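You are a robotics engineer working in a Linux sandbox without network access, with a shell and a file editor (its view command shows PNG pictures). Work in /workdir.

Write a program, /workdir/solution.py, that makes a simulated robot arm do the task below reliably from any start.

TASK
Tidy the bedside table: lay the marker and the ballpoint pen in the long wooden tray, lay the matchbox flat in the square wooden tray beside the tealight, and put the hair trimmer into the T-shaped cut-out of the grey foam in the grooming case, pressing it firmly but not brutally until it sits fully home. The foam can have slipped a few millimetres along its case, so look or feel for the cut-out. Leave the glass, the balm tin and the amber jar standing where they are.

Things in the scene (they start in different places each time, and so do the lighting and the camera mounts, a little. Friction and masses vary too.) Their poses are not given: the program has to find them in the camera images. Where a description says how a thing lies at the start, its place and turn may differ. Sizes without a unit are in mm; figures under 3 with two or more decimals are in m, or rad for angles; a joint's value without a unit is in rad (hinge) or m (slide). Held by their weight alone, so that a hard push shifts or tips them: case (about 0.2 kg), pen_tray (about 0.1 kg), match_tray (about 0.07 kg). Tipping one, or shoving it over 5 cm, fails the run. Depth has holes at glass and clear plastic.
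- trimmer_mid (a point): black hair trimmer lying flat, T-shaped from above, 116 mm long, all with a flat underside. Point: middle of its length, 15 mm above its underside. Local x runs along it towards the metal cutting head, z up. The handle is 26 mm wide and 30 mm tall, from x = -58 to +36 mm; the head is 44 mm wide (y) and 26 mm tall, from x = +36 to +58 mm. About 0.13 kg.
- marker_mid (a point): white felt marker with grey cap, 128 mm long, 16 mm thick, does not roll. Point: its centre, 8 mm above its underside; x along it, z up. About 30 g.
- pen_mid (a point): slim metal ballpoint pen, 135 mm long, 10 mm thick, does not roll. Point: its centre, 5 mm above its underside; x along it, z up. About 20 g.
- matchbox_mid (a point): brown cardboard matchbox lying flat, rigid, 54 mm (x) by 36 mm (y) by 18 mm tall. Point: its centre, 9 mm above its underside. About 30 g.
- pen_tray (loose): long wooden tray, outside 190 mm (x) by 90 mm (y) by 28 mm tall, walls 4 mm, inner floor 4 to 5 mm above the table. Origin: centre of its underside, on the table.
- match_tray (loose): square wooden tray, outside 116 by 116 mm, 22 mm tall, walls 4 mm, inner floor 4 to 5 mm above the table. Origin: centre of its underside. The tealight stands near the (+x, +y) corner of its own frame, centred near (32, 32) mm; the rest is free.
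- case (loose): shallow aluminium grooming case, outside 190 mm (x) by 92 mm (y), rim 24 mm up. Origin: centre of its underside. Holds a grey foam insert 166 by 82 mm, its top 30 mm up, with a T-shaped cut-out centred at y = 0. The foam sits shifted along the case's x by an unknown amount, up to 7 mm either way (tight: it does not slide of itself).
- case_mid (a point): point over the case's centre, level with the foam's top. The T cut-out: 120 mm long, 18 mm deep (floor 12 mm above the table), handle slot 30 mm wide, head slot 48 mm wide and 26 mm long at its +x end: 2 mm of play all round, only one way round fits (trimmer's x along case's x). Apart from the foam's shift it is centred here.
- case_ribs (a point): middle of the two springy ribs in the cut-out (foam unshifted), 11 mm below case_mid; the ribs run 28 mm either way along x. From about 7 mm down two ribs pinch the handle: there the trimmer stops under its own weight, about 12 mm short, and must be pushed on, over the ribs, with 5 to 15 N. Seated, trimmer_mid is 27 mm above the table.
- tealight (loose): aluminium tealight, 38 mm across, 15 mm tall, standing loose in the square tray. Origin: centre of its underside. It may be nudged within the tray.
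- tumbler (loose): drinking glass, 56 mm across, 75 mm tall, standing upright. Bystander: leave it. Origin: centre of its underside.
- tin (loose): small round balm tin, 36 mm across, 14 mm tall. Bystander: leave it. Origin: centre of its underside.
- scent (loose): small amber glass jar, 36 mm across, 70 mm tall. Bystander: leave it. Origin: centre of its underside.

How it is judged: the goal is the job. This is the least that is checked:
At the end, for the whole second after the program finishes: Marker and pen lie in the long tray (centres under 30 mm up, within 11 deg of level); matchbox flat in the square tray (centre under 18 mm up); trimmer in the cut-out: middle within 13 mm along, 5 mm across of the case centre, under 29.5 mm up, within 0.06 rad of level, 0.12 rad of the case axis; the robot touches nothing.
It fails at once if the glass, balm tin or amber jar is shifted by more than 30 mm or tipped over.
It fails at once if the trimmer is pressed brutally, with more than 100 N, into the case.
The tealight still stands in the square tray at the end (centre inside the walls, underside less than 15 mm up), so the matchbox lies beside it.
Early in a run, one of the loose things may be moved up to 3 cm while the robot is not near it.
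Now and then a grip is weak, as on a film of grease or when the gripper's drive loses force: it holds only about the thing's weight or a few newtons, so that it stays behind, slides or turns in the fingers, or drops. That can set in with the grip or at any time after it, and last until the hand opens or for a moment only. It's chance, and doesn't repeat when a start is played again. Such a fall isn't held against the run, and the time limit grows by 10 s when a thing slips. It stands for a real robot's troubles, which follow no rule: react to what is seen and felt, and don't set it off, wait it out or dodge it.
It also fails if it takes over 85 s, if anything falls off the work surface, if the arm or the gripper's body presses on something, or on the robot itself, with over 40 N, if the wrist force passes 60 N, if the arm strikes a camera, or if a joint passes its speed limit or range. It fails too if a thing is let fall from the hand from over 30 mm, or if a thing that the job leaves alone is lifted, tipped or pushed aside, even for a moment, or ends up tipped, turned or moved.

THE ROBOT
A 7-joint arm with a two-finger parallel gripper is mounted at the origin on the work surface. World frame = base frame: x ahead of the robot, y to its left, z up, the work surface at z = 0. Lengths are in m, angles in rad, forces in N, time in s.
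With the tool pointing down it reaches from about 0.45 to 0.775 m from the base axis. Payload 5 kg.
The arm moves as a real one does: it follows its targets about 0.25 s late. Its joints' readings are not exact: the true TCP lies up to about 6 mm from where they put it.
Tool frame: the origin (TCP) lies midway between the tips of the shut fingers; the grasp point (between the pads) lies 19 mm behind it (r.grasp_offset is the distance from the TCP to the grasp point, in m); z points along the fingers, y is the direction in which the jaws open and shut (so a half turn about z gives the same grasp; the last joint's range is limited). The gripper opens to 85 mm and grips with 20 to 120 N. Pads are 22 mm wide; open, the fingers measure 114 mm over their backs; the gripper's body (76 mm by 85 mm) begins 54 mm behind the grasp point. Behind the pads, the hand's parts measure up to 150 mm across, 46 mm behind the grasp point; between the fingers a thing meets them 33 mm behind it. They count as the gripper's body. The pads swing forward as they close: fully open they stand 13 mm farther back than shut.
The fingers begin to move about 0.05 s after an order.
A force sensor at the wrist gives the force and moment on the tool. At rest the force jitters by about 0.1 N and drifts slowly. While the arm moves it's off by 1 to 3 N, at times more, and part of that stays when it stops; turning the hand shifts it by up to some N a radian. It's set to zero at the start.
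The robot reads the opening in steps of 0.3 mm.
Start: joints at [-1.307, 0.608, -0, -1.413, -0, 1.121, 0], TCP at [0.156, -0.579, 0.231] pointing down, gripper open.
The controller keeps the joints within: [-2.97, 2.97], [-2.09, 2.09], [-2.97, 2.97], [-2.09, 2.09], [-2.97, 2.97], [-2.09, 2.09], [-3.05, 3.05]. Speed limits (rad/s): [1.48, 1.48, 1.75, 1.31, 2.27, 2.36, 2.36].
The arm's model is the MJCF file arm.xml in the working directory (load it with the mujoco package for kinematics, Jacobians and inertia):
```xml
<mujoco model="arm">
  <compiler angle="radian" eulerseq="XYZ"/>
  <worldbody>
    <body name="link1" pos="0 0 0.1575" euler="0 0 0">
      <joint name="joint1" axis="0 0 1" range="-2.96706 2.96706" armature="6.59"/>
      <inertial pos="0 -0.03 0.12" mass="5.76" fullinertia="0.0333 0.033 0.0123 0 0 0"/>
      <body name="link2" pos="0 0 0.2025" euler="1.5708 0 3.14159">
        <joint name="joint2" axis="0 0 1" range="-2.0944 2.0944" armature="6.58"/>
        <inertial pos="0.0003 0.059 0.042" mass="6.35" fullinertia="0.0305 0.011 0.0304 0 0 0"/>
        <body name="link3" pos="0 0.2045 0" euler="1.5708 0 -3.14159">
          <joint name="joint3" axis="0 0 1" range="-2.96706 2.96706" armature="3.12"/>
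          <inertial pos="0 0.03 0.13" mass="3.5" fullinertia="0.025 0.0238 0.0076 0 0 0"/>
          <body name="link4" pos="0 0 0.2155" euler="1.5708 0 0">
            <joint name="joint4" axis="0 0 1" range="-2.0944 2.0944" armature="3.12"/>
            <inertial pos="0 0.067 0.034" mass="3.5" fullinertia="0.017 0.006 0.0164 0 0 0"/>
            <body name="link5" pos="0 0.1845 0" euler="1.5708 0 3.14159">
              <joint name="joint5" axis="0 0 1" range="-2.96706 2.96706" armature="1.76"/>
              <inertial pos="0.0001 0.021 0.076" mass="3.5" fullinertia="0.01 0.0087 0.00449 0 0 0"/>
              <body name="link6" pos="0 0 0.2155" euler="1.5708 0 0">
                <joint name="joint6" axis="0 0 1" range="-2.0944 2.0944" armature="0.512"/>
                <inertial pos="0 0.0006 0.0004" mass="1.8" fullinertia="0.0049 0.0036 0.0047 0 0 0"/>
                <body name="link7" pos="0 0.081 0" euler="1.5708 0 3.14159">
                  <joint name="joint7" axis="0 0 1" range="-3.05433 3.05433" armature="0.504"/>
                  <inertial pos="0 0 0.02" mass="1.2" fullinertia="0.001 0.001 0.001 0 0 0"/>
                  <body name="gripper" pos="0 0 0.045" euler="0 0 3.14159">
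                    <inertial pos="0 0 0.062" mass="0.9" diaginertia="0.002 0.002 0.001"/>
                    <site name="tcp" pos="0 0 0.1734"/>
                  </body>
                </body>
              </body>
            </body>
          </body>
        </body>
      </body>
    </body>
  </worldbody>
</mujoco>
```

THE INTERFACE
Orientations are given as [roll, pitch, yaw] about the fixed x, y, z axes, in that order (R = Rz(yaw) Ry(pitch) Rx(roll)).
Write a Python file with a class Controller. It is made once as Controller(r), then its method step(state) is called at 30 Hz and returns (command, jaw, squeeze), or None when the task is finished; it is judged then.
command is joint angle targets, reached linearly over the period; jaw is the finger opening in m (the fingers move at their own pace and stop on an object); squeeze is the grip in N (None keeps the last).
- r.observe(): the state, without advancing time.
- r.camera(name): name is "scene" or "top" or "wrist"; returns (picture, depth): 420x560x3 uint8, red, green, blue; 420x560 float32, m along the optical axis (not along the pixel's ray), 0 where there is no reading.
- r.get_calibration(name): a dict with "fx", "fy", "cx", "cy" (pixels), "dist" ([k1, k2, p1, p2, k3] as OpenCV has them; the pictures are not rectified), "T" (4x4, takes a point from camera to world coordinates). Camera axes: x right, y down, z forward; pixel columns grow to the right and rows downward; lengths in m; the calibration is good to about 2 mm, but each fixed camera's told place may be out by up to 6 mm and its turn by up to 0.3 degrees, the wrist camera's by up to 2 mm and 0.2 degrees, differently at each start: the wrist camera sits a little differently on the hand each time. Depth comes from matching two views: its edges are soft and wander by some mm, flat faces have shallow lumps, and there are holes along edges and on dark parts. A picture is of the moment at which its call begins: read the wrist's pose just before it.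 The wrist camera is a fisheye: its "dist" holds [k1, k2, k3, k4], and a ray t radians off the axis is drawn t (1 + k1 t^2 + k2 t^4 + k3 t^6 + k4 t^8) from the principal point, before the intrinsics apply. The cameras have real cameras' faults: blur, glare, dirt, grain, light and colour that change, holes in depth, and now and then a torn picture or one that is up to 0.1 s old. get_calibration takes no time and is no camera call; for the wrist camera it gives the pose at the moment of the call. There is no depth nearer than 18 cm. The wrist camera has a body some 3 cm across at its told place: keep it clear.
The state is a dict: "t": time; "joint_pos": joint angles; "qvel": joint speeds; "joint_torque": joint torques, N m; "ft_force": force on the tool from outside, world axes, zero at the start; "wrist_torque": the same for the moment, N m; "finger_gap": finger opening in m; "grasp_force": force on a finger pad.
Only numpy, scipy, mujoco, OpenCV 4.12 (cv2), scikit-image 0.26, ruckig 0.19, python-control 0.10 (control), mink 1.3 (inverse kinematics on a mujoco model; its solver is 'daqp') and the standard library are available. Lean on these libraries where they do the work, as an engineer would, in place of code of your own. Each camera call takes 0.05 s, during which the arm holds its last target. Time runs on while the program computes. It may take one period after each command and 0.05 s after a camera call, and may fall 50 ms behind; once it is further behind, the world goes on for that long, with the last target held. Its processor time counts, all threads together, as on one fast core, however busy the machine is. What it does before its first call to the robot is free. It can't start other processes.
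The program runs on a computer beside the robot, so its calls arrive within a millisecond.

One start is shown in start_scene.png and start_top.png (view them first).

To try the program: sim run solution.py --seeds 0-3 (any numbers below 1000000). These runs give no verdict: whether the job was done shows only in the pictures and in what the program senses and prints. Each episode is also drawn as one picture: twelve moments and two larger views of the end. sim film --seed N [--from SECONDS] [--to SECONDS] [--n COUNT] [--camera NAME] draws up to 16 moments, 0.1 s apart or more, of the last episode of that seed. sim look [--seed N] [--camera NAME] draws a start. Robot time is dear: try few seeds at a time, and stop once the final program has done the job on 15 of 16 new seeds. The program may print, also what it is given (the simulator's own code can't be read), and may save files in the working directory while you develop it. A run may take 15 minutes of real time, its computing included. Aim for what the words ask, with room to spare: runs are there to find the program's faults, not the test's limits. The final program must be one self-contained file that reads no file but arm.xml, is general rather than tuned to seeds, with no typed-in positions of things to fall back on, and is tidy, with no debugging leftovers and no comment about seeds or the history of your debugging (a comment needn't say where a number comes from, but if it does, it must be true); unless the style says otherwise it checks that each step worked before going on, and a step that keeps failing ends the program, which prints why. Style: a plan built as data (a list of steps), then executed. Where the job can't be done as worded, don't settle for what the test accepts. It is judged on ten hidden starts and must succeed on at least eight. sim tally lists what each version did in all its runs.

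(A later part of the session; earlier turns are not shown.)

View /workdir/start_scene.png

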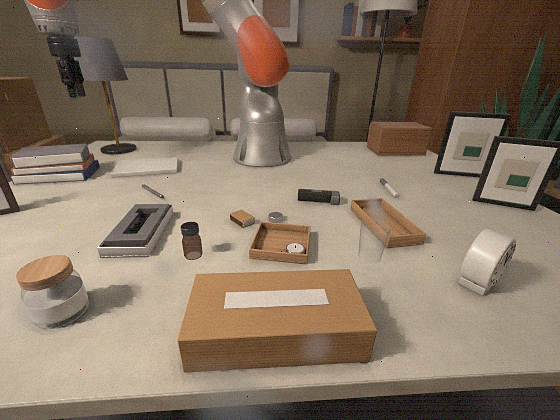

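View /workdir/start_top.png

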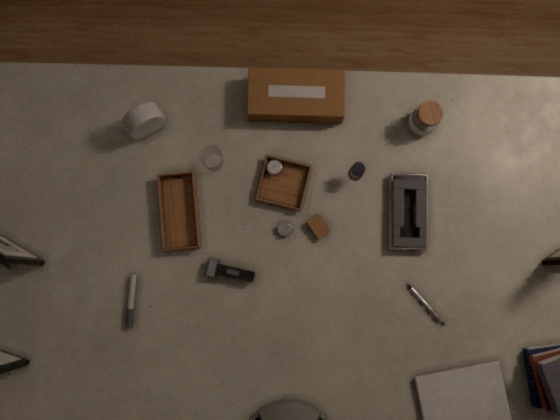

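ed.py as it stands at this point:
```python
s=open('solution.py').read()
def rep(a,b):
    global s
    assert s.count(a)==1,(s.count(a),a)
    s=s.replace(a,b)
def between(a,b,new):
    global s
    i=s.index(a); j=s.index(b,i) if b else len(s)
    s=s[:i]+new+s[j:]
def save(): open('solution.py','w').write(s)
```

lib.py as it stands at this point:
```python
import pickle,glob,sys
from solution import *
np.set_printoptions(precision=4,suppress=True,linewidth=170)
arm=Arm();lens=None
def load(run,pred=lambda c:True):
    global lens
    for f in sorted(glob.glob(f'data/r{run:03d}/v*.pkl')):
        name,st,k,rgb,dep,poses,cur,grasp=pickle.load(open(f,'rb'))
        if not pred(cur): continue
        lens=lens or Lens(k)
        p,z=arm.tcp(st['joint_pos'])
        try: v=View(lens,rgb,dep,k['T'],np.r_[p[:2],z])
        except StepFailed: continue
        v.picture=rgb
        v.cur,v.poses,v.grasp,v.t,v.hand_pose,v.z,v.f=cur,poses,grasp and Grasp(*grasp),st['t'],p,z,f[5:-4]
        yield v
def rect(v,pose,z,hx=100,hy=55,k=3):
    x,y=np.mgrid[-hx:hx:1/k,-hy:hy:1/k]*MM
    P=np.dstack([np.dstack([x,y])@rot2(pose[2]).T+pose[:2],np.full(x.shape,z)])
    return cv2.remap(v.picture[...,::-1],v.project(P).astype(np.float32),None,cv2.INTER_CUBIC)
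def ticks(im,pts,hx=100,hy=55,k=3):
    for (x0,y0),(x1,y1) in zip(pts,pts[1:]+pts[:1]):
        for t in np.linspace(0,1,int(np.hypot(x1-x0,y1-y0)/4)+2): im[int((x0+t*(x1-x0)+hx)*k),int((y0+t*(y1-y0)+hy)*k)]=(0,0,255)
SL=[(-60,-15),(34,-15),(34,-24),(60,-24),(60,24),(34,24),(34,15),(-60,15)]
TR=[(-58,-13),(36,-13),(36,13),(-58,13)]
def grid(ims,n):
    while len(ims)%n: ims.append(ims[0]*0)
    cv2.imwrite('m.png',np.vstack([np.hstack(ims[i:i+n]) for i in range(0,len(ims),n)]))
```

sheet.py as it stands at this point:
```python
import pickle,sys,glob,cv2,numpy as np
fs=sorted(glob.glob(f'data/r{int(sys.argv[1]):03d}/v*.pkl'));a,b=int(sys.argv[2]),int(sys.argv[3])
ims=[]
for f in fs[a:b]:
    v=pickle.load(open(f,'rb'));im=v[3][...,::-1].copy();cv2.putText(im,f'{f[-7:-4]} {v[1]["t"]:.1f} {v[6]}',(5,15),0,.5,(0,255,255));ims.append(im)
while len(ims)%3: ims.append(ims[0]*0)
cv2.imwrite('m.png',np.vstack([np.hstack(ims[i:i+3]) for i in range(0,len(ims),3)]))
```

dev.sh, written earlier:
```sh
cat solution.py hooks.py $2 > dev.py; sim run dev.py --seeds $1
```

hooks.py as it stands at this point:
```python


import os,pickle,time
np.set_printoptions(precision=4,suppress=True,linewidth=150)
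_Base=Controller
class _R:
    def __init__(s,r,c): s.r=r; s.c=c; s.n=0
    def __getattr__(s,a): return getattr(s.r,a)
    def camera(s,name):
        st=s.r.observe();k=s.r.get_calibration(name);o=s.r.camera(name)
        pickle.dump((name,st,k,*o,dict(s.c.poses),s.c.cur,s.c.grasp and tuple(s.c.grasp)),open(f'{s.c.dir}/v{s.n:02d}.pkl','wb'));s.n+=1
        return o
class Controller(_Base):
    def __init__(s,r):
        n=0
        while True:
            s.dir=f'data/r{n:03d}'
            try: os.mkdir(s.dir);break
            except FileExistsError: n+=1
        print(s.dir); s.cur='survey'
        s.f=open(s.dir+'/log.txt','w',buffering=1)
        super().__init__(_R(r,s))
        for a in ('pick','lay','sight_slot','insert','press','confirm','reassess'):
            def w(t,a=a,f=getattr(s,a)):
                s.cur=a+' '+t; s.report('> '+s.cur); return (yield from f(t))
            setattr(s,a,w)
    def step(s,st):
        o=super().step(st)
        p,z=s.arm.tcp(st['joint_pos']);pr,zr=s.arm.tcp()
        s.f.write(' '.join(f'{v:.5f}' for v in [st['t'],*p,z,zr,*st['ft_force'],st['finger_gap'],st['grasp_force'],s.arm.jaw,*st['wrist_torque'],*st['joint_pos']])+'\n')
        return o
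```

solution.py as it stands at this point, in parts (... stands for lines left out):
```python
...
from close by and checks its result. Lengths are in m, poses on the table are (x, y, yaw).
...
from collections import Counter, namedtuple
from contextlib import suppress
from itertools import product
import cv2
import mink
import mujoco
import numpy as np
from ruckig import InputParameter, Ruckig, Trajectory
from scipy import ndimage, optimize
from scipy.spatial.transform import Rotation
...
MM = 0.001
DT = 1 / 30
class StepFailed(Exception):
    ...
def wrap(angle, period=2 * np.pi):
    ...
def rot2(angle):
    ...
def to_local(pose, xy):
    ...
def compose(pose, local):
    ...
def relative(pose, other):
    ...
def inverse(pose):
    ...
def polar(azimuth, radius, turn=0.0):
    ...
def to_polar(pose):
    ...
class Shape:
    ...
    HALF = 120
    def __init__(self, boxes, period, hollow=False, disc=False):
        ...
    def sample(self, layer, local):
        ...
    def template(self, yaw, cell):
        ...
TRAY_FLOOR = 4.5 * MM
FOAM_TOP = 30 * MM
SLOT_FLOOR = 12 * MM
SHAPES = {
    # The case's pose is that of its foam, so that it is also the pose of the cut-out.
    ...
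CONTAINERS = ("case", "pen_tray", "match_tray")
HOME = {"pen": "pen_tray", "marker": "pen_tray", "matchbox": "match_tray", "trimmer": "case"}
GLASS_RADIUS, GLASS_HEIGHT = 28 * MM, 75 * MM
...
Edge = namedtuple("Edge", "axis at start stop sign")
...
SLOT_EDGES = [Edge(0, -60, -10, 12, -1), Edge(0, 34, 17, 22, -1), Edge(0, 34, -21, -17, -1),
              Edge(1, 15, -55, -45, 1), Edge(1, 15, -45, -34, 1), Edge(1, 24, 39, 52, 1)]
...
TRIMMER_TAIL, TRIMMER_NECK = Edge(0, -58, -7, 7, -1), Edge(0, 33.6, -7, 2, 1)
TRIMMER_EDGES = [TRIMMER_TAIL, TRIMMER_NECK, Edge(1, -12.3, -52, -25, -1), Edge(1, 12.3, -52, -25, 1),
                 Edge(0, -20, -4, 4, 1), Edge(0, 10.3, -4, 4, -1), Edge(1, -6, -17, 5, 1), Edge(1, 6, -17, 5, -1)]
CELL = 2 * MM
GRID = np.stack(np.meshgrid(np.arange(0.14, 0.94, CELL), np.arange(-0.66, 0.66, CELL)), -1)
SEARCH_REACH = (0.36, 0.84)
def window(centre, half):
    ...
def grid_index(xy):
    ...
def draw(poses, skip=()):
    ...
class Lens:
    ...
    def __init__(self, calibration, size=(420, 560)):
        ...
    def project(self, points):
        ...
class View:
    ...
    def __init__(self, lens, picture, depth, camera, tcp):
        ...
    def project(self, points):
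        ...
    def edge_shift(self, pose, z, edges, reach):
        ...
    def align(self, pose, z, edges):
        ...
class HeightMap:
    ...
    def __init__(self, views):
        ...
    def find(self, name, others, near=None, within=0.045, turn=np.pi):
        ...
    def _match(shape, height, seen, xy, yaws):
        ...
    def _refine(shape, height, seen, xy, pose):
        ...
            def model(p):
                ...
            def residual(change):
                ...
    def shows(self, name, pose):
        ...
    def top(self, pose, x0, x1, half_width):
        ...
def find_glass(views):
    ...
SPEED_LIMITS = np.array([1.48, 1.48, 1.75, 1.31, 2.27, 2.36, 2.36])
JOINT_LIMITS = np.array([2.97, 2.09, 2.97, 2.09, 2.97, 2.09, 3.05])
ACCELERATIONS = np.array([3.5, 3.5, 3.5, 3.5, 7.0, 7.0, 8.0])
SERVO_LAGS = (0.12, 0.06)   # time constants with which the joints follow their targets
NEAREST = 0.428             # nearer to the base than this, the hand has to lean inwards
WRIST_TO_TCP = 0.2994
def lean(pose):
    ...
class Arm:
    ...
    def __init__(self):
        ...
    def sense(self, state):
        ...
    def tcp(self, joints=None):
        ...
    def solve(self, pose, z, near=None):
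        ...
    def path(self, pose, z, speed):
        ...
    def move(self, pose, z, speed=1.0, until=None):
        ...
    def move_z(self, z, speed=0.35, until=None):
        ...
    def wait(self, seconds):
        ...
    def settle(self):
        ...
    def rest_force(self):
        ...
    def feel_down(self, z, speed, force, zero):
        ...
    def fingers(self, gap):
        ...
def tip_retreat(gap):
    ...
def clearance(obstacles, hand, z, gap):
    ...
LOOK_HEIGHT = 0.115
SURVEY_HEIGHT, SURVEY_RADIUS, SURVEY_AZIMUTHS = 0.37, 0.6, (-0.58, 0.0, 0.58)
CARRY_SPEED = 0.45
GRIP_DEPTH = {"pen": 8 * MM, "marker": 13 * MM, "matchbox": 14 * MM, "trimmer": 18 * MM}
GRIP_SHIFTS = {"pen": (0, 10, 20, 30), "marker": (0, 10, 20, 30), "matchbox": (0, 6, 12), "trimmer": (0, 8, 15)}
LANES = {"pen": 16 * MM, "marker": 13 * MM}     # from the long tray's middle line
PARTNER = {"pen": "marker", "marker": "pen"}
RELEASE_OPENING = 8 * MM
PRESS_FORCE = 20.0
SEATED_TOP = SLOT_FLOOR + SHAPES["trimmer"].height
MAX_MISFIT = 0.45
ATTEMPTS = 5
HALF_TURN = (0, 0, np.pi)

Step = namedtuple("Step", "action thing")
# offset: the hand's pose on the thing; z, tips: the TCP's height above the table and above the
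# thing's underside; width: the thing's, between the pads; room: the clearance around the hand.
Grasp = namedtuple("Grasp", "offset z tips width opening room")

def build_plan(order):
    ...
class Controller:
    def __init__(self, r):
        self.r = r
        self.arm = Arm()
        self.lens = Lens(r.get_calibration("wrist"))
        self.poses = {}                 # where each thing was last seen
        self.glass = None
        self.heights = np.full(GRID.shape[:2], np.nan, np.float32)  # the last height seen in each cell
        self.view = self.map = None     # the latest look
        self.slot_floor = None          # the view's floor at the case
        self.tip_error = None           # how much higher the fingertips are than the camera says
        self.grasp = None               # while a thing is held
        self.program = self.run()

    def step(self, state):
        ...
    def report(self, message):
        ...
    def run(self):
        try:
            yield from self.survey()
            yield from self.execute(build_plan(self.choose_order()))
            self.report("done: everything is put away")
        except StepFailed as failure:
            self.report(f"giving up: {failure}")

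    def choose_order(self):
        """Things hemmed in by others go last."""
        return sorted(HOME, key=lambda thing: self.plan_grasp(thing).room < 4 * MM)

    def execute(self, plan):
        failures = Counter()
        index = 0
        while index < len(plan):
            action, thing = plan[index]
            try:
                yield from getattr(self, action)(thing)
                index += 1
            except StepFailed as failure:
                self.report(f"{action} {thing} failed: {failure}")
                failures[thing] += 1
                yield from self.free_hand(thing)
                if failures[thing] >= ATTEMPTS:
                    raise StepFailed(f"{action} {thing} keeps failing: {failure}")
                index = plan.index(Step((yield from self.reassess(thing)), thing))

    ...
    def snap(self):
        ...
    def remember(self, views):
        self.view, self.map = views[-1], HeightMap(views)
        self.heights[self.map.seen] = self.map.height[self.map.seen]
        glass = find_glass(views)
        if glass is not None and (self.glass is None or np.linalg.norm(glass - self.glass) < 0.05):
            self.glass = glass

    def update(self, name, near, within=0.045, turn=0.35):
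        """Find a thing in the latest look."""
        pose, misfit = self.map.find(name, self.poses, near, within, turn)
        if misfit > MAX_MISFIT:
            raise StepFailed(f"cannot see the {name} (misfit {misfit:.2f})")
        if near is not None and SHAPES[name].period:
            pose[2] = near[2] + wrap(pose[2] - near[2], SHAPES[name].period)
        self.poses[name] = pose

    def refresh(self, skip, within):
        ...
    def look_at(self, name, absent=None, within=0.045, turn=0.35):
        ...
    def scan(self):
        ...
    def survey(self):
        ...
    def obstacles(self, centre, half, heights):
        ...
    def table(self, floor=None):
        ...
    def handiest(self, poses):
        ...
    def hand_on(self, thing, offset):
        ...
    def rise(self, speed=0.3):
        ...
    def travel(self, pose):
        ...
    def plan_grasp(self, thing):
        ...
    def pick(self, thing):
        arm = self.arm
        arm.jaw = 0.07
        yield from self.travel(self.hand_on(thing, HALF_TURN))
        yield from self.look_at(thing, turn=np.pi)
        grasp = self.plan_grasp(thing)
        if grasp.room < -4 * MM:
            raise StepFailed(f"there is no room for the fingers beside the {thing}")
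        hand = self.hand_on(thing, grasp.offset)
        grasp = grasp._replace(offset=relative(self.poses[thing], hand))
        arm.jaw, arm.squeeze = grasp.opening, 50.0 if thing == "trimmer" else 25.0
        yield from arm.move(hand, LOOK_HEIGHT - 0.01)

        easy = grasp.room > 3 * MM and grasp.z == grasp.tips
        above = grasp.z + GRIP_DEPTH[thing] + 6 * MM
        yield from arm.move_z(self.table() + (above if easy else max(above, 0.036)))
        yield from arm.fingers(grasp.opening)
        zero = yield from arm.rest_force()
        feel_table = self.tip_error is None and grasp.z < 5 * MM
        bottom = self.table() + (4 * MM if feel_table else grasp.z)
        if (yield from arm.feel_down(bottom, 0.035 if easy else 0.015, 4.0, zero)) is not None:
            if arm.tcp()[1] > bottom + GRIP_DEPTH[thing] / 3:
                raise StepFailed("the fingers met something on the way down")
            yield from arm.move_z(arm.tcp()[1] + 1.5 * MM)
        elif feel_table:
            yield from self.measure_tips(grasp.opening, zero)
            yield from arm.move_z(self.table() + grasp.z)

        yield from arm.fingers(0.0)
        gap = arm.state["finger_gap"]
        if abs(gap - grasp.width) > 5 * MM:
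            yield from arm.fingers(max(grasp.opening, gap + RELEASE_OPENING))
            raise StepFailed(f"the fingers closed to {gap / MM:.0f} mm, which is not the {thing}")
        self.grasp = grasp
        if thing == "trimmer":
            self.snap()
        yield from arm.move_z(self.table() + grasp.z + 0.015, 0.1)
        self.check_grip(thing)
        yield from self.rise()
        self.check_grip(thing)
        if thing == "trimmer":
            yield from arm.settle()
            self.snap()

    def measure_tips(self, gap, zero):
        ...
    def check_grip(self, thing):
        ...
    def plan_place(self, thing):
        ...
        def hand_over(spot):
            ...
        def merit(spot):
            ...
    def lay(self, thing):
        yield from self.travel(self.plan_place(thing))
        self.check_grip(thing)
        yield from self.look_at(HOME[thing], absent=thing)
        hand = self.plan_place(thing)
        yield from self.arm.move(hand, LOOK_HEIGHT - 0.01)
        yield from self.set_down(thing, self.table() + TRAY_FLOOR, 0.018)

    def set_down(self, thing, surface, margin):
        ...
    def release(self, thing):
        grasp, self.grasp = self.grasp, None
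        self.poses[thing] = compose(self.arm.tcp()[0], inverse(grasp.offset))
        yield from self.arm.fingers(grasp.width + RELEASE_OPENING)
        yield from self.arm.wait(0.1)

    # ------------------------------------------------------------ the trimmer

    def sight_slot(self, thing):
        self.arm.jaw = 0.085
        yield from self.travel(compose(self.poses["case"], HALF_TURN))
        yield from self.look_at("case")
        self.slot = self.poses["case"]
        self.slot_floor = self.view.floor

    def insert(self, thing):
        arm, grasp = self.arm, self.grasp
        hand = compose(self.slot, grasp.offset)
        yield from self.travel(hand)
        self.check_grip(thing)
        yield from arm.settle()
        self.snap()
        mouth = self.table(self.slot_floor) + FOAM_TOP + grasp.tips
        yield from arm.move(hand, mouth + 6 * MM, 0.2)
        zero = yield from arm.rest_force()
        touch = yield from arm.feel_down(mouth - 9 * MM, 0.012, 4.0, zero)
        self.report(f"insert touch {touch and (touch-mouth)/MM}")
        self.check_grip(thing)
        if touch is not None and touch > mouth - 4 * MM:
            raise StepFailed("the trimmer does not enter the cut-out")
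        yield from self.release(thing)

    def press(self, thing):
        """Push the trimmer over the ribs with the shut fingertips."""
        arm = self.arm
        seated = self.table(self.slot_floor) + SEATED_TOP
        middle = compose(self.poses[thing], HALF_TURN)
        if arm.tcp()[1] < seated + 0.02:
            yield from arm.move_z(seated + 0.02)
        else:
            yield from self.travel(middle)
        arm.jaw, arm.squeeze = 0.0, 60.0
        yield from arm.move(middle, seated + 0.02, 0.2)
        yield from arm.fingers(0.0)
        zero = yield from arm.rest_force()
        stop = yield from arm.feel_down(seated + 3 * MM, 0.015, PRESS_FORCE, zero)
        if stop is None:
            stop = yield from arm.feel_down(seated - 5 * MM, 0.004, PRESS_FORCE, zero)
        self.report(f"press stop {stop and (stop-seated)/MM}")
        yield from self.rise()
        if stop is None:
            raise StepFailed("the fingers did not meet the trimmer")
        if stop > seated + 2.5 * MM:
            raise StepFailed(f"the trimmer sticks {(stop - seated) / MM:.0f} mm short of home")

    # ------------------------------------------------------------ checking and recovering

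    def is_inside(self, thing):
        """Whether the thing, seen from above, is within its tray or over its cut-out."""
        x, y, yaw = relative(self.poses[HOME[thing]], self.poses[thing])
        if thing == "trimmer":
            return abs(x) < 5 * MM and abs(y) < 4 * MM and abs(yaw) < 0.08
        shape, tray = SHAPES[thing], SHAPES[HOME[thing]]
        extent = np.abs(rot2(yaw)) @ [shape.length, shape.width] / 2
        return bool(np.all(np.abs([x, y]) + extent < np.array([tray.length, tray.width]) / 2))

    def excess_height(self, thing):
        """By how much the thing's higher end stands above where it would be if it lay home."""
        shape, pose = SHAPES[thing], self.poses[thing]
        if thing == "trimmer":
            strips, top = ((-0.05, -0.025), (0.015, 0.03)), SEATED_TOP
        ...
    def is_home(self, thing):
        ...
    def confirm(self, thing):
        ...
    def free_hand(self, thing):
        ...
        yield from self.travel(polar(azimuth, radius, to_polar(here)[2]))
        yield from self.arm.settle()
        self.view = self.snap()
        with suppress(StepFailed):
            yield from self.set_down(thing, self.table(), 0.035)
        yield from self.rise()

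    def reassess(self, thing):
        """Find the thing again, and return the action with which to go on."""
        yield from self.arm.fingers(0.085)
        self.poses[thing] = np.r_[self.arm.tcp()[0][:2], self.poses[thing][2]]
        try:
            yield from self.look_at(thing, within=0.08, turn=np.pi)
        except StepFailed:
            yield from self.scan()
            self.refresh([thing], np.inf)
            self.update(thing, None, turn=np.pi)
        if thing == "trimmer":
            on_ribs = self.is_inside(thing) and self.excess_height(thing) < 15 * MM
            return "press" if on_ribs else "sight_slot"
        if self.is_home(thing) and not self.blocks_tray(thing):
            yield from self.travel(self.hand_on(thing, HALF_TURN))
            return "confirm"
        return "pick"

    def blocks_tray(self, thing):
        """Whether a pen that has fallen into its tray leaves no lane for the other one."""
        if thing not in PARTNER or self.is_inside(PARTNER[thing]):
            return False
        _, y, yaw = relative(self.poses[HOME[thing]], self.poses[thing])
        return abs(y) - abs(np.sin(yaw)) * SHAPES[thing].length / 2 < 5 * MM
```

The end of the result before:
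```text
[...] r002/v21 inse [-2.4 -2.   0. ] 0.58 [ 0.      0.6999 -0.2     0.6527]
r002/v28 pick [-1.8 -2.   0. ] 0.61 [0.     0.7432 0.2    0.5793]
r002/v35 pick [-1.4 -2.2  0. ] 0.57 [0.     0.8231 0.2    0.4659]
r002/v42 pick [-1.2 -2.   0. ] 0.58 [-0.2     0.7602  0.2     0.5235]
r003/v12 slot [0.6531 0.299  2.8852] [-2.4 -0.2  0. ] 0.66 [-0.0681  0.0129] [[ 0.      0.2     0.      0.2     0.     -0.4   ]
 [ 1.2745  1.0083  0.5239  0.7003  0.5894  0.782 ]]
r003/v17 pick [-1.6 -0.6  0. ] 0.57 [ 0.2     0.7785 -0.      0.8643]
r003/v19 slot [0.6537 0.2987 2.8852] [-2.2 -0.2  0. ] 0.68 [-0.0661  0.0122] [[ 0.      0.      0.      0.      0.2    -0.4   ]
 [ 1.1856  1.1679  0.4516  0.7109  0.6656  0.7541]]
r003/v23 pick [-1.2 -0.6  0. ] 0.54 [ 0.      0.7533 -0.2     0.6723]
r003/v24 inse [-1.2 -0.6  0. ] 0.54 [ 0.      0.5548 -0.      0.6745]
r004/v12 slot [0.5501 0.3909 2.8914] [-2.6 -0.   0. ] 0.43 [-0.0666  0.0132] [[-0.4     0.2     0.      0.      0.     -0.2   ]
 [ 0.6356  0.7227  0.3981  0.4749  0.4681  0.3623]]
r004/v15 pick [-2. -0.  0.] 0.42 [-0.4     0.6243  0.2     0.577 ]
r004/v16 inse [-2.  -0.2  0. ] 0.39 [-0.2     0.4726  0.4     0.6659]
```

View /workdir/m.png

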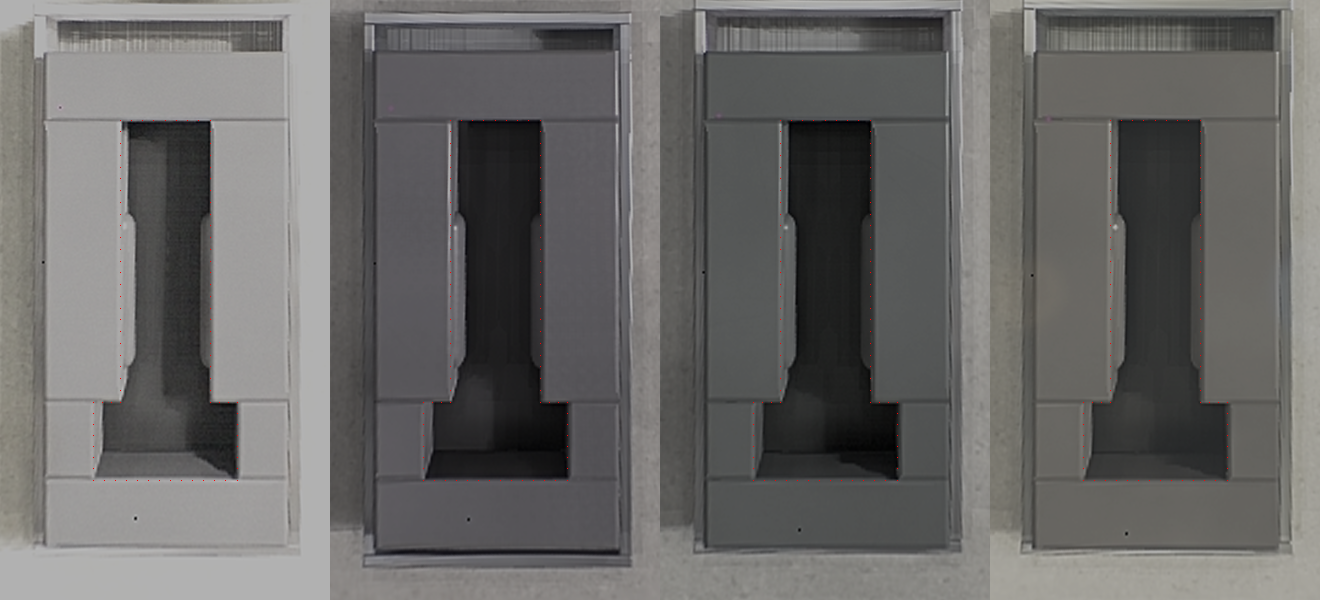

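```bash
cd /workdir; python - <<'E'
from ed import *
rep('''        self.slot_floor = None          # the view's floor at the case
''','''        self.astray = None              # the thing that is held or lost, and so not at its pose
        self.slot = None                # the cut-out's pose
        self.slot_floor = None          # the view's floor at the case
''')
rep('''            yield from self.execute(build_plan(self.choose_order()))
''','''            mishaps = yield from self.execute(build_plan(self.choose_order()))
            if mishaps and self.arm.state["t"] < REVIEW_DEADLINE:
                yield from self.execute(build_plan((yield from self.review())))
''')
rep('''    def execute(self, plan):
''','''    def execute(self, plan):
        """Carry out the steps, going back as far as needed after a failure. Returns the failures."""
''')
rep('''(yield from self.reassess(thing)), thing))
''','''(yield from self.reassess(thing, action)), thing))
        return failures
''')
between("    def update(self, name","    def scan(",'''    def placed(self):
        return {name: pose for name, pose in self.poses.items() if name != self.astray}

    def update(self, name, near, within=0.045, turn=0.35):
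        """Find a thing in the latest look."""
        pose, misfit = self.map.find(name, self.placed(), near, within, turn)
        if misfit > MAX_MISFIT:
            raise StepFailed(f"cannot see the {name} (misfit {misfit:.2f})")
        if near is not None and SHAPES[name].period:
            pose[2] = near[2] + wrap(pose[2] - near[2], SHAPES[name].period)
        self.poses[name] = pose
        if name == self.astray:
            self.astray = None

    def refresh(self, within, skip=None):
        """Follow the things in sight near the hand, as any of them may have been moved."""
        here = self.arm.tcp()[0]
        for name, pose in self.placed().items():
            if name != skip and np.linalg.norm(pose[:2] - here[:2]) < within and self.map.shows(name, pose):
                with suppress(StepFailed):
                    self.update(name, pose, 0.035, 0.2)

    def look_at(self, name, within=0.045, turn=0.35):
        """Find a thing under the hand. Containers come first, as other things are seen against them."""
        yield from self.arm.settle()
        for attempt in range(2):
            self.remember([self.snap()])
            try:
                if name not in CONTAINERS:
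                    self.refresh(0.2, skip=name)
                self.update(name, self.poses[name], within, turn)
                if name in CONTAINERS:
                    self.refresh(0.2, skip=name)
                return
            except StepFailed:
                if attempt:
                    raise

''')
rep('''        self.grasp = grasp
        if thing == "trimmer":
            self.snap()
''','''        self.grasp, self.astray = grasp, thing
''')
rep('''            yield from arm.settle()
            self.snap()

    def measure_tips''','''            yield from self.sight_held_trimmer()

    def measure_tips''')
rep("self.look_at(HOME[thing], absent=thing)","self.look_at(HOME[thing])")
rep("        grasp, self.grasp = self.grasp, None\n","        grasp, self.grasp, self.astray = self.grasp, None, None\n")
between("    def sight_slot(","    def press(",'''    def sight_slot(self, thing):
        """Find the cut-out by its edges, from the hand's pose for putting the trimmer in."""
        self.arm.jaw = 0.085
        for _ in range(3):
            expected = self.poses["case"]
            yield from self.travel(compose(expected, HALF_TURN))
            yield from self.look_at("case", turn=np.pi)
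            change = relative(expected, self.poses["case"])
            if np.linalg.norm(change[:2]) < 8 * MM and abs(change[2]) < 0.06:
                break
        fits = [view.align(self.poses["case"], FOAM_TOP, SLOT_EDGES) for view in (self.view, self.snap(), self.snap())]
        if np.median([contrast for _, contrast in fits]) < MIN_CONTRAST:
            raise StepFailed("the cut-out's edges cannot be made out")
        self.slot = np.median([pose for pose, _ in fits], axis=0)
        self.slot_floor = self.view.floor
        self.report(f"slot {relative(self.poses['case'], self.slot)/MM} {[round(float(c),2) for _,c in fits]}")

    def sight_held_trimmer(self):
        """The hand's pose on the trimmer as the camera sees it, so that the camera's own error cancels.

        The camera sees the handle at a slant: if it has sunk or turned, it seems longer or shorter.
        """
        yield from self.arm.settle()
        sights = []
        for _ in range(3):
            view = self.snap()
            hand, z = self.arm.tcp(self.r.observe()["joint_pos"])
            top = z - self.table(view.floor) - self.grasp.tips + SHAPES["trimmer"].height
            pose, contrast = view.align(compose(hand, inverse(self.grasp.offset)), top, TRIMMER_EDGES)
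            tail, _ = view.edge_shift(pose, top, [TRIMMER_TAIL], 2 * MM)
            neck, _ = view.edge_shift(pose, top, [TRIMMER_NECK], 5 * MM)
            sights.append([*relative(compose(pose, [tail, 0, 0]), hand)[:2], neck - tail, contrast])
        x, y, stretch, contrast = np.median(sights, axis=0)
        self.report(f"held {x/MM:.1f} {y/MM:.1f} stretch {stretch/MM:.1f} contrast {contrast:.2f} planned {self.grasp.offset[0]/MM:.0f}")
        self.check_grip("trimmer")
        if contrast < MIN_CONTRAST or abs(stretch) > 2.5 * MM:
            raise StepFailed("the trimmer has shifted in the fingers")
        return np.array([x, y, self.grasp.offset[2]])

    def insert(self, thing):
        """Lower the trimmer into the cut-out until it rests on the ribs, and let go."""
        arm = self.arm
        yield from self.travel(compose(self.slot, self.grasp.offset))
        self.check_grip(thing)
        hand = compose(self.slot, (yield from self.sight_held_trimmer()))
        mouth = self.table(self.slot_floor) + FOAM_TOP + self.grasp.tips
        yield from arm.move(hand, mouth + 8 * MM, 0.2)
        zero = yield from arm.rest_force()
        self.check_grip(thing)
        depth = min(9 * MM, self.grasp.tips - 2 * MM)
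        touch = yield from arm.feel_down(mouth - depth, 0.013, 4.0, zero)
        self.report(f"insert touch {touch and (touch-mouth)/MM}")
        self.check_grip(thing)
        if touch is not None and touch > mouth - 3.5 * MM:
            raise StepFailed("the trimmer does not enter the cut-out")
        yield from self.release(thing)

''')
rep('''        stop = yield from arm.feel_down(seated + 3 * MM, 0.015, PRESS_FORCE, zero)
        if stop is None:
            stop = yield from arm.feel_down(seated - 5 * MM, 0.004, PRESS_FORCE, zero)
''','''        yield from arm.feel_down(seated + 2 * MM, 0.015, 0.7 * PRESS_FORCE, zero)
        stop = yield from arm.feel_down(seated - 5 * MM, 0.004, PRESS_FORCE, zero)
''')
rep("PRESS_FORCE = 20.0","PRESS_FORCE = 23.0")
rep("ATTEMPTS = 5\n","MIN_CONTRAST = 0.1\nATTEMPTS = 5\nREVIEW_DEADLINE = 75.0\n")
rep("def reassess(self, thing):","def reassess(self, thing, failed):")
rep('''        self.poses[thing] = np.r_[self.arm.tcp()[0][:2], self.poses[thing][2]]
''','''        self.poses[thing] = np.r_[self.arm.tcp()[0][:2], self.poses[thing][2]]
        self.astray = thing
''')
rep("self.refresh([thing], np.inf)","self.refresh(np.inf)")
rep('''return "press" if on_ribs else''','''return "press" if on_ribs and failed != "press" else''')
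rep('''    def blocks_tray(''','''    def review(self):
        """The things that a mishap has put out of place again."""
        yield from self.scan()
        self.refresh(np.inf)
        return [thing for thing in HOME if not (self.is_inside(thing) and self.excess_height(thing) < 6 * MM)]

    def blocks_tray(''')
save()
E
sed -i 's/def w(t,a=a/def w(t,*z,a=a/; s/yield from f(t))/yield from f(t,*z))/' hooks.py
cat > t6.py <<'E'
from lib import *
for r in range(5):
    vs=list(load(r,lambda c:c=='survey'));H=HeightMap(vs);l,n=ndimage.label(ndimage.binary_opening(H.height>.05,iterations=2))
    o=[]
    for i in range(1,n+1):
        g=GRID[l==i];rr=np.linalg.norm(g,axis=1)
        if len(g)>80: o.append(f'({g[:,0].mean():.2f},{g[:,1].mean():.2f}) rmin {rr.min():.2f} h {np.percentile(H.height[l==i],98):.3f}')
    print(r,*o,sep=' | ')
E
python t6.py
```

```text
0 | (0.20,-0.62) rmin 0.61 h 0.088 | (0.47,-0.64) rmin 0.78 h 0.170 | (0.76,-0.32) rmin 0.80 h 0.086 | (0.82,-0.19) rmin 0.83 h 0.070 | (0.85,-0.10) rmin 0.81 h 0.061 | (0.86,0.08) rmin 0.81 h 0.061 | (0.45,0.63) rmin 0.75 h 0.189
1 | (0.20,-0.62) rmin 0.61 h 0.088 | (0.47,-0.64) rmin 0.78 h 0.170 | (0.82,-0.36) rmin 0.87 h 0.086 | (0.72,-0.17) rmin 0.73 h 0.070 | (0.85,-0.10) rmin 0.82 h 0.061 | (0.86,0.08) rmin 0.81 h 0.061 | (0.45,0.63) rmin 0.75 h 0.190
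2 | (0.20,-0.62) rmin 0.61 h 0.088 | (0.47,-0.64) rmin 0.78 h 0.171 | (0.84,-0.35) rmin 0.89 h 0.085 | (0.70,-0.22) rmin 0.71 h 0.070 | (0.85,-0.09) rmin 0.82 h 0.061 | (0.86,0.08) rmin 0.81 h 0.061 | (0.45,0.63) rmin 0.75 h 0.190
3 | (0.20,-0.62) rmin 0.61 h 0.088 | (0.47,-0.64) rmin 0.78 h 0.170 | (0.72,-0.24) rmin 0.74 h 0.070 | (0.85,-0.09) rmin 0.82 h 0.061 | (0.86,0.08) rmin 0.81 h 0.061 | (0.83,0.35) rmin 0.88 h 0.105 | (0.45,0.63) rmin 0.75 h 0.190
4 | (0.20,-0.62) rmin 0.61 h 0.088 | (0.47,-0.64) rmin 0.78 h 0.171 | (0.78,-0.40) rmin 0.84 h 0.086 | (0.68,-0.21) rmin 0.70 h 0.070 | (0.86,-0.09) rmin 0.81 h 0.061 | (0.86,0.08) rmin 0.82 h 0.062 | (0.81,0.37) rmin 0.88 h 0.101 | (0.45,0.63) rmin 0.75 h 0.190
```

```bash
cd /workdir; (bash dev.sh 1; bash dev.sh 3; bash dev.sh 5-6) | grep -v '> '
```

```text
seed 1: ran (53.59 s, 1.61 s of it while the program computed)
  peaks (forces smoothed over 0.04 s; joint_speed as a share of its limit): {'wrist_N': 28.2, 'joint_speed': 0.85}
  printed:
    data/r005
    [  9.6 s] tip error -0.89
    [ 16.8 s] pen [-0.0011 -0.0181  0.0117] excess 0.2
    [ 27.2 s] marker [-0.0011  0.01    0.0057] excess 0.6
    [ 36.6 s] matchbox [-0.0175  0.0103 -0.0021] excess -0.4
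    [ 38.0 s] slot [-3.  -0.2  0. ] [0.69, 0.68, 0.67]
    [ 43.3 s] held 2.8 2.0 stretch -0.0 contrast 0.51 planned 0
    [ 45.3 s] held 2.8 2.0 stretch -0.2 contrast 0.46 planned 0
    [ 47.5 s] insert touch -7.632324815868778
    [ 51.0 s] press stop -0.7224741367425555
    [ 52.2 s] trimmer [0.     0.     0.0023] excess 0.1
    [ 52.2 s] done: everything is put away
seed 1 drawn, picture: /workdir/pics/film_10_1.png
1 run
seed 3: ran (53.25 s, 1.77 s of it while the program computed)
  peaks (forces smoothed over 0.04 s; joint_speed as a share of its limit): {'wrist_N': 27.05, 'joint_speed': 0.85}
  printed:
    data/r006
    [  9.4 s] tip error -0.06
    [ 16.1 s] pen [ 0.0009 -0.0169 -3.1372] excess 0.0
    [ 26.0 s] marker [ 0.0005  0.0124 -3.1259] excess 0.6
    [ 36.1 s] matchbox [-0.0069  0.0147 -1.5671] excess -0.5
    [ 37.5 s] slot [-2.8  0.   0. ] [0.64, 0.66, 0.66]
    [ 42.8 s] held 1.8 0.6 stretch -0.0 contrast 0.59 planned 0
    [ 44.9 s] held 1.8 0.4 stretch 0.2 contrast 0.39 planned 0
    [ 47.1 s] insert touch -7.616943329420707
    [ 50.7 s] press stop -0.7878691048898503
    [ 51.9 s] trimmer [-0.0016 -0.      0.0019] excess -0.0
    [ 51.9 s] done: everything is put away
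seed 3 drawn, picture: /workdir/pics/film_11_3.png
1 run
seed 5: ran (52.77 s, 1.52 s of it while the program computed)
  peaks (forces smoothed over 0.04 s; joint_speed as a share of its limit): {'wrist_N': 28.08, 'joint_speed': 0.85}
  printed:
    data/r008
    [  9.4 s] tip error -1.06
    [ 16.3 s] pen [-0.0024  0.0163  3.1373] excess 0.2
    [ 26.4 s] marker [-0.0013 -0.0112 -3.1245] excess 0.7
    [ 36.4 s] matchbox [-0.0119  0.0111  1.5619] excess -0.5
    [ 37.8 s] slot [-1.4 -0.2  0. ] [0.84, 0.84, 0.84]
    [ 42.9 s] held 2.6 -0.2 stretch -1.0 contrast 0.44 planned 0
    [ 44.5 s] held 2.8 0.0 stretch -0.8 contrast 0.40 planned 0
    [ 46.6 s] insert touch -7.185722987331514
    [ 50.2 s] press stop -0.7739397256915498
    [ 51.4 s] trimmer [0.0003 0.0002 0.0018] excess -0.2
    [ 51.4 s] done: everything is put away
seed 6: ran (52.93 s, 1.61 s of it while the program computed)
  peaks (forces smoothed over 0.04 s; joint_speed as a share of its limit): {'wrist_N': 29.38, 'joint_speed': 0.85}
  printed:
    data/r007
    [  9.8 s] tip error 0.73
    [ 17.1 s] pen [-0.0014 -0.016  -3.1341] excess 0.1
    [ 26.9 s] marker [-0.0015  0.0129  3.1357] excess 0.7
    [ 36.1 s] matchbox [-0.0117 -0.013   1.5413] excess -0.4
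    [ 37.7 s] slot [-2.4 -0.   0. ] [0.72, 0.68, 0.77]
    [ 43.0 s] held 2.2 0.0 stretch 0.2 contrast 0.52 planned 0
    [ 44.7 s] held 2.4 -0.2 stretch 0.2 contrast 0.50 planned 0
    [ 46.8 s] insert touch -7.1589657332149015
    [ 50.4 s] press stop -0.5809593888185873
    [ 51.6 s] trimmer [-0.      0.0001  0.0019] excess -0.0
    [ 51.6 s] done: everything is put away
seed 5 drawn, picture: /workdir/pics/film_13_5.png
seed 6 drawn, picture: /workdir/pics/film_13_6.png
2 run
```

```bash
cd /workdir; cat > fault.py <<'E'

_B2=Controller
class Controller(_B2):
    done=None
    def step(s,st):
        o=super().step(st)
        if s.done is None: s.done={};s.open=0;s.t0=None
        if o is None: return o
        if s.cur in ('lay pen','lay matchbox','insert trimmer') and s.cur not in s.done:
            s.t0=s.t0 or st['t']
            if st['t']-s.t0>(0.8 if s.cur!='insert trimmer' else 1.0): s.done[s.cur]=1;s.open=6;s.t0=None;print('FAULT',st['t'])
        if s.open: s.open-=1;return o[0],0.06,o[2]
        return o
E
bash dev.sh 7 fault.py
cat > t7.py <<'E'
import numpy as np,sys
for r in map(int,sys.argv[1:]):
    L=np.loadtxt(f'data/r{r:03d}/log.txt');F=np.linalg.norm(L[:,6:9],axis=1);m=(F>6.5)&(L[:,4]<.075)
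    from scipy import ndimage
    l,n=ndimage.label(ndimage.binary_dilation(m,iterations=6))
    print(r,[f't{L[l==i,0].mean():.1f} z{L[l==i,4].min()*1e3:.0f} F{F[l==i].max():.0f}' for i in range(1,n+1)])
E
python t7.py 5 6 7 8
```

```text
seed 7: ran (73.93 s, 2.34 s of it while the program computed)
  peaks (forces smoothed over 0.04 s; joint_speed as a share of its limit): {'wrist_N': 29.72, 'joint_speed': 0.85}
  printed:
    data/r009
    [  3.7 s] > pick pen
    [  9.1 s] tip error -0.30
    [ 10.9 s] > lay pen
    FAULT 11.775
    [ 12.4 s] lay pen failed: the pen has slipped out of the fingers
    [ 12.9 s] > reassess pen
    [ 14.3 s] > confirm pen
    [ 14.6 s] pen [-0.0001 -0.0346 -0.0017] excess -1.1
    [ 14.6 s] > pick marker
    [ 19.3 s] > lay marker
    [ 23.7 s] > confirm marker
    [ 24.2 s] marker [0.0012 0.0039 0.004 ] excess 0.6
    [ 24.2 s] > pick matchbox
    [ 29.0 s] > lay matchbox
    FAULT 29.7917
    [ 30.7 s] lay matchbox failed: the matchbox has slipped out of the fingers
    [ 30.7 s] > reassess matchbox
    [ 35.2 s] > pick matchbox
    [ 40.7 s] > lay matchbox
    [ 45.2 s] > confirm matchbox
    [ 45.6 s] matchbox [-0.0105  0.011   1.5963] excess -0.4
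    [ 45.6 s] > sight_slot trimmer
    [ 47.2 s] slot [-2.4 -0.2  0. ] [0.77, 0.8, 0.81]
    [ 47.2 s] > pick trimmer
    [ 53.0 s] held 2.0 1.2 stretch -0.0 contrast 0.50 planned 0
    [ 53.0 s] > insert trimmer
    FAULT 54.0
    [ 54.8 s] insert trimmer failed: the trimmer has slipped out of the fingers
    [ 54.8 s] > reassess trimmer
    [ 55.6 s] > sight_slot trimmer
    [ 56.3 s] slot [-2.4 -0.2  0. ] [0.79, 0.79, 0.78]
    [ 56.3 s] > pick trimmer
    [ 61.0 s] held 3.0 1.0 stretch -0.2 contrast 0.49 planned 0
    [ 61.0 s] > insert trimmer
    [ 62.0 s] held 2.8 1.2 stretch -0.2 contrast 0.53 planned 0
    [ 64.2 s] insert touch -7.604895284539046
    [ 64.4 s] > press trimmer
    [ 67.7 s] press stop -0.6336873900638779
    [ 68.2 s] > confirm trimmer
    [ 68.8 s] trimmer [-0.0006  0.0001  0.0017] excess -0.1
    [ 72.4 s] done: everything is put away
seed 7 drawn, picture: /workdir/pics/film_14_7.png
1 run
5 ['t9.6 z2 F30', 't20.5 z6 F7', 't30.9 z8 F21', 't42.0 z15 F33', 't50.9 z46 F30']
6 ['t9.4 z3 F22', 't19.8 z6 F7', 't29.5 z8 F20', 't41.5 z16 F28', 't50.6 z46 F29']
7 ['t9.8 z2 F37', 't10.5 z5 F8', 't30.3 z8 F21', 't41.7 z16 F31', 't50.3 z46 F29']
8 ['t9.4 z2 F29', 't10.0 z5 F7', 't20.0 z7 F8', 't20.7 z21 F7', 't30.2 z7 F22', 't41.6 z16 F31', 't42.2 z31 F7', 't50.1 z47 F30']
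```

```bash
cd /workdir; awk '($1>9.6&&$1<10.1)||($1>41.3&&$1<42.2){printf "%.2f z %.2f ref %.2f F %.1f %.1f %.1f gap %.1f gf %.1f\n",$1,$5*1000,$6*1000,$7,$8,$9,$10*1000,$11}' data/r007/log.txt; python sheet.py 9 4 40; python - <<'E'
import cv2
im=cv2.imread('/workdir/m.png');cv2.imwrite('/workdir/m.png',cv2.resize(im,None,fx=.5,fy=.5,interpolation=cv2.INTER_AREA))
E
```

View /workdir/pics/film_14_7.png

```text
9.61 z 2.97 ref 2.42 F -1.3 -1.9 0.4 gap 29.9 gf 0.0
9.64 z 2.78 ref 2.22 F -1.5 -1.8 0.1 gap 29.9 gf 0.0
9.68 z 2.58 ref 2.02 F -1.5 -1.7 0.1 gap 29.9 gf 0.0
9.71 z 2.39 ref 2.39 F -2.0 -2.6 8.4 gap 29.9 gf 4.3
9.74 z 2.28 ref 2.39 F -4.5 -4.8 25.9 gap 29.9 gf 12.8
9.78 z 2.22 ref 2.39 F -5.7 -6.0 36.5 gap 30.2 gf 18.2
9.81 z 2.30 ref 2.46 F -4.8 -5.1 24.4 gap 30.2 gf 12.1
9.84 z 2.45 ref 2.63 F -2.6 -2.6 3.7 gap 29.9 gf 1.8
9.88 z 2.58 ref 2.94 F -1.4 -1.4 0.1 gap 29.9 gf 0.0
9.91 z 2.73 ref 3.35 F -1.6 -1.5 0.2 gap 29.9 gf 0.0
9.94 z 2.95 ref 3.81 F -1.8 -1.6 -0.1 gap 29.9 gf 0.0
9.97 z 3.26 ref 4.26 F -1.7 -1.6 -0.5 gap 29.9 gf 0.0
10.01 z 3.65 ref 4.64 F -1.7 -1.6 -0.0 gap 29.9 gf 0.0
10.04 z 4.06 ref 4.91 F -1.5 -1.5 0.2 gap 29.9 gf 0.0
10.07 z 4.45 ref 5.05 F -1.6 -1.2 0.7 gap 29.9 gf 0.0
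41.31 z 17.75 ref 15.56 F 0.6 -0.5 -0.4 gap 45.9 gf 0.0
41.34 z 16.70 ref 15.53 F 1.2 0.1 -0.8 gap 45.9 gf 0.0
41.38 z 15.98 ref 15.53 F 0.8 -0.3 -0.8 gap 45.9 gf 0.0
41.41 z 15.69 ref 15.53 F 0.4 -0.1 -0.1 gap 45.9 gf 0.0
41.44 z 15.60 ref 15.53 F 0.5 -0.4 0.0 gap 45.9 gf 0.0
41.48 z 15.57 ref 15.53 F 0.5 -0.3 -0.2 gap 44.6 gf 0.0
41.51 z 15.55 ref 15.53 F 0.3 -0.4 -0.1 gap 40.1 gf 0.0
41.54 z 15.54 ref 15.53 F 0.5 -0.3 -0.0 gap 35.3 gf 0.0
41.58 z 15.53 ref 15.53 F 0.2 -0.4 -0.0 gap 30.2 gf 0.0
41.61 z 15.53 ref 15.53 F -3.3 2.9 30.9 gap 25.4 gf 24.9
41.64 z 15.72 ref 15.53 F -1.1 1.0 6.9 gap 25.0 gf 48.7
41.67 z 15.72 ref 15.53 F -0.7 0.6 10.0 gap 25.0 gf 49.4
41.71 z 15.71 ref 15.58 F -0.7 0.5 9.7 gap 25.0 gf 49.4
41.74 z 15.72 ref 15.93 F -0.7 0.6 9.7 gap 25.0 gf 49.4
41.77 z 15.72 ref 16.88 F -0.5 0.4 8.6 gap 25.0 gf 49.4
41.81 z 15.84 ref 18.61 F 0.7 -0.4 -2.4 gap 24.7 gf 49.1
41.84 z 16.32 ref 20.89 F 0.8 -0.2 -2.9 gap 24.7 gf 49.1
41.88 z 17.48 ref 23.42 F 0.9 0.1 -3.0 gap 24.7 gf 49.1
41.91 z 19.31 ref 25.91 F 0.5 0.0 -2.9 gap 24.7 gf 49.1
41.94 z 21.59 ref 28.05 F -0.1 0.1 -2.9 gap 24.7 gf 49.1
41.98 z 24.02 ref 29.55 F 0.3 -0.5 -1.5 gap 24.7 gf 49.2
42.01 z 26.32 ref 30.29 F 0.5 -1.2 -1.2 gap 24.7 gf 49.2
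42.04 z 28.19 ref 30.52 F -0.3 -1.2 -0.0 gap 24.7 gf 49.2
42.08 z 29.44 ref 30.53 F -0.4 -0.8 -0.2 gap 24.7 gf 49.2
42.11 z 30.07 ref 30.53 F 0.3 -0.5 -0.4 gap 24.7 gf 49.2
42.14 z 30.31 ref 30.62 F 0.5 -0.2 -1.1 gap 24.7 gf 49.2
42.17 z 30.40 ref 31.27 F 0.3 -0.1 -1.6 gap 24.7 gf 49.2
```

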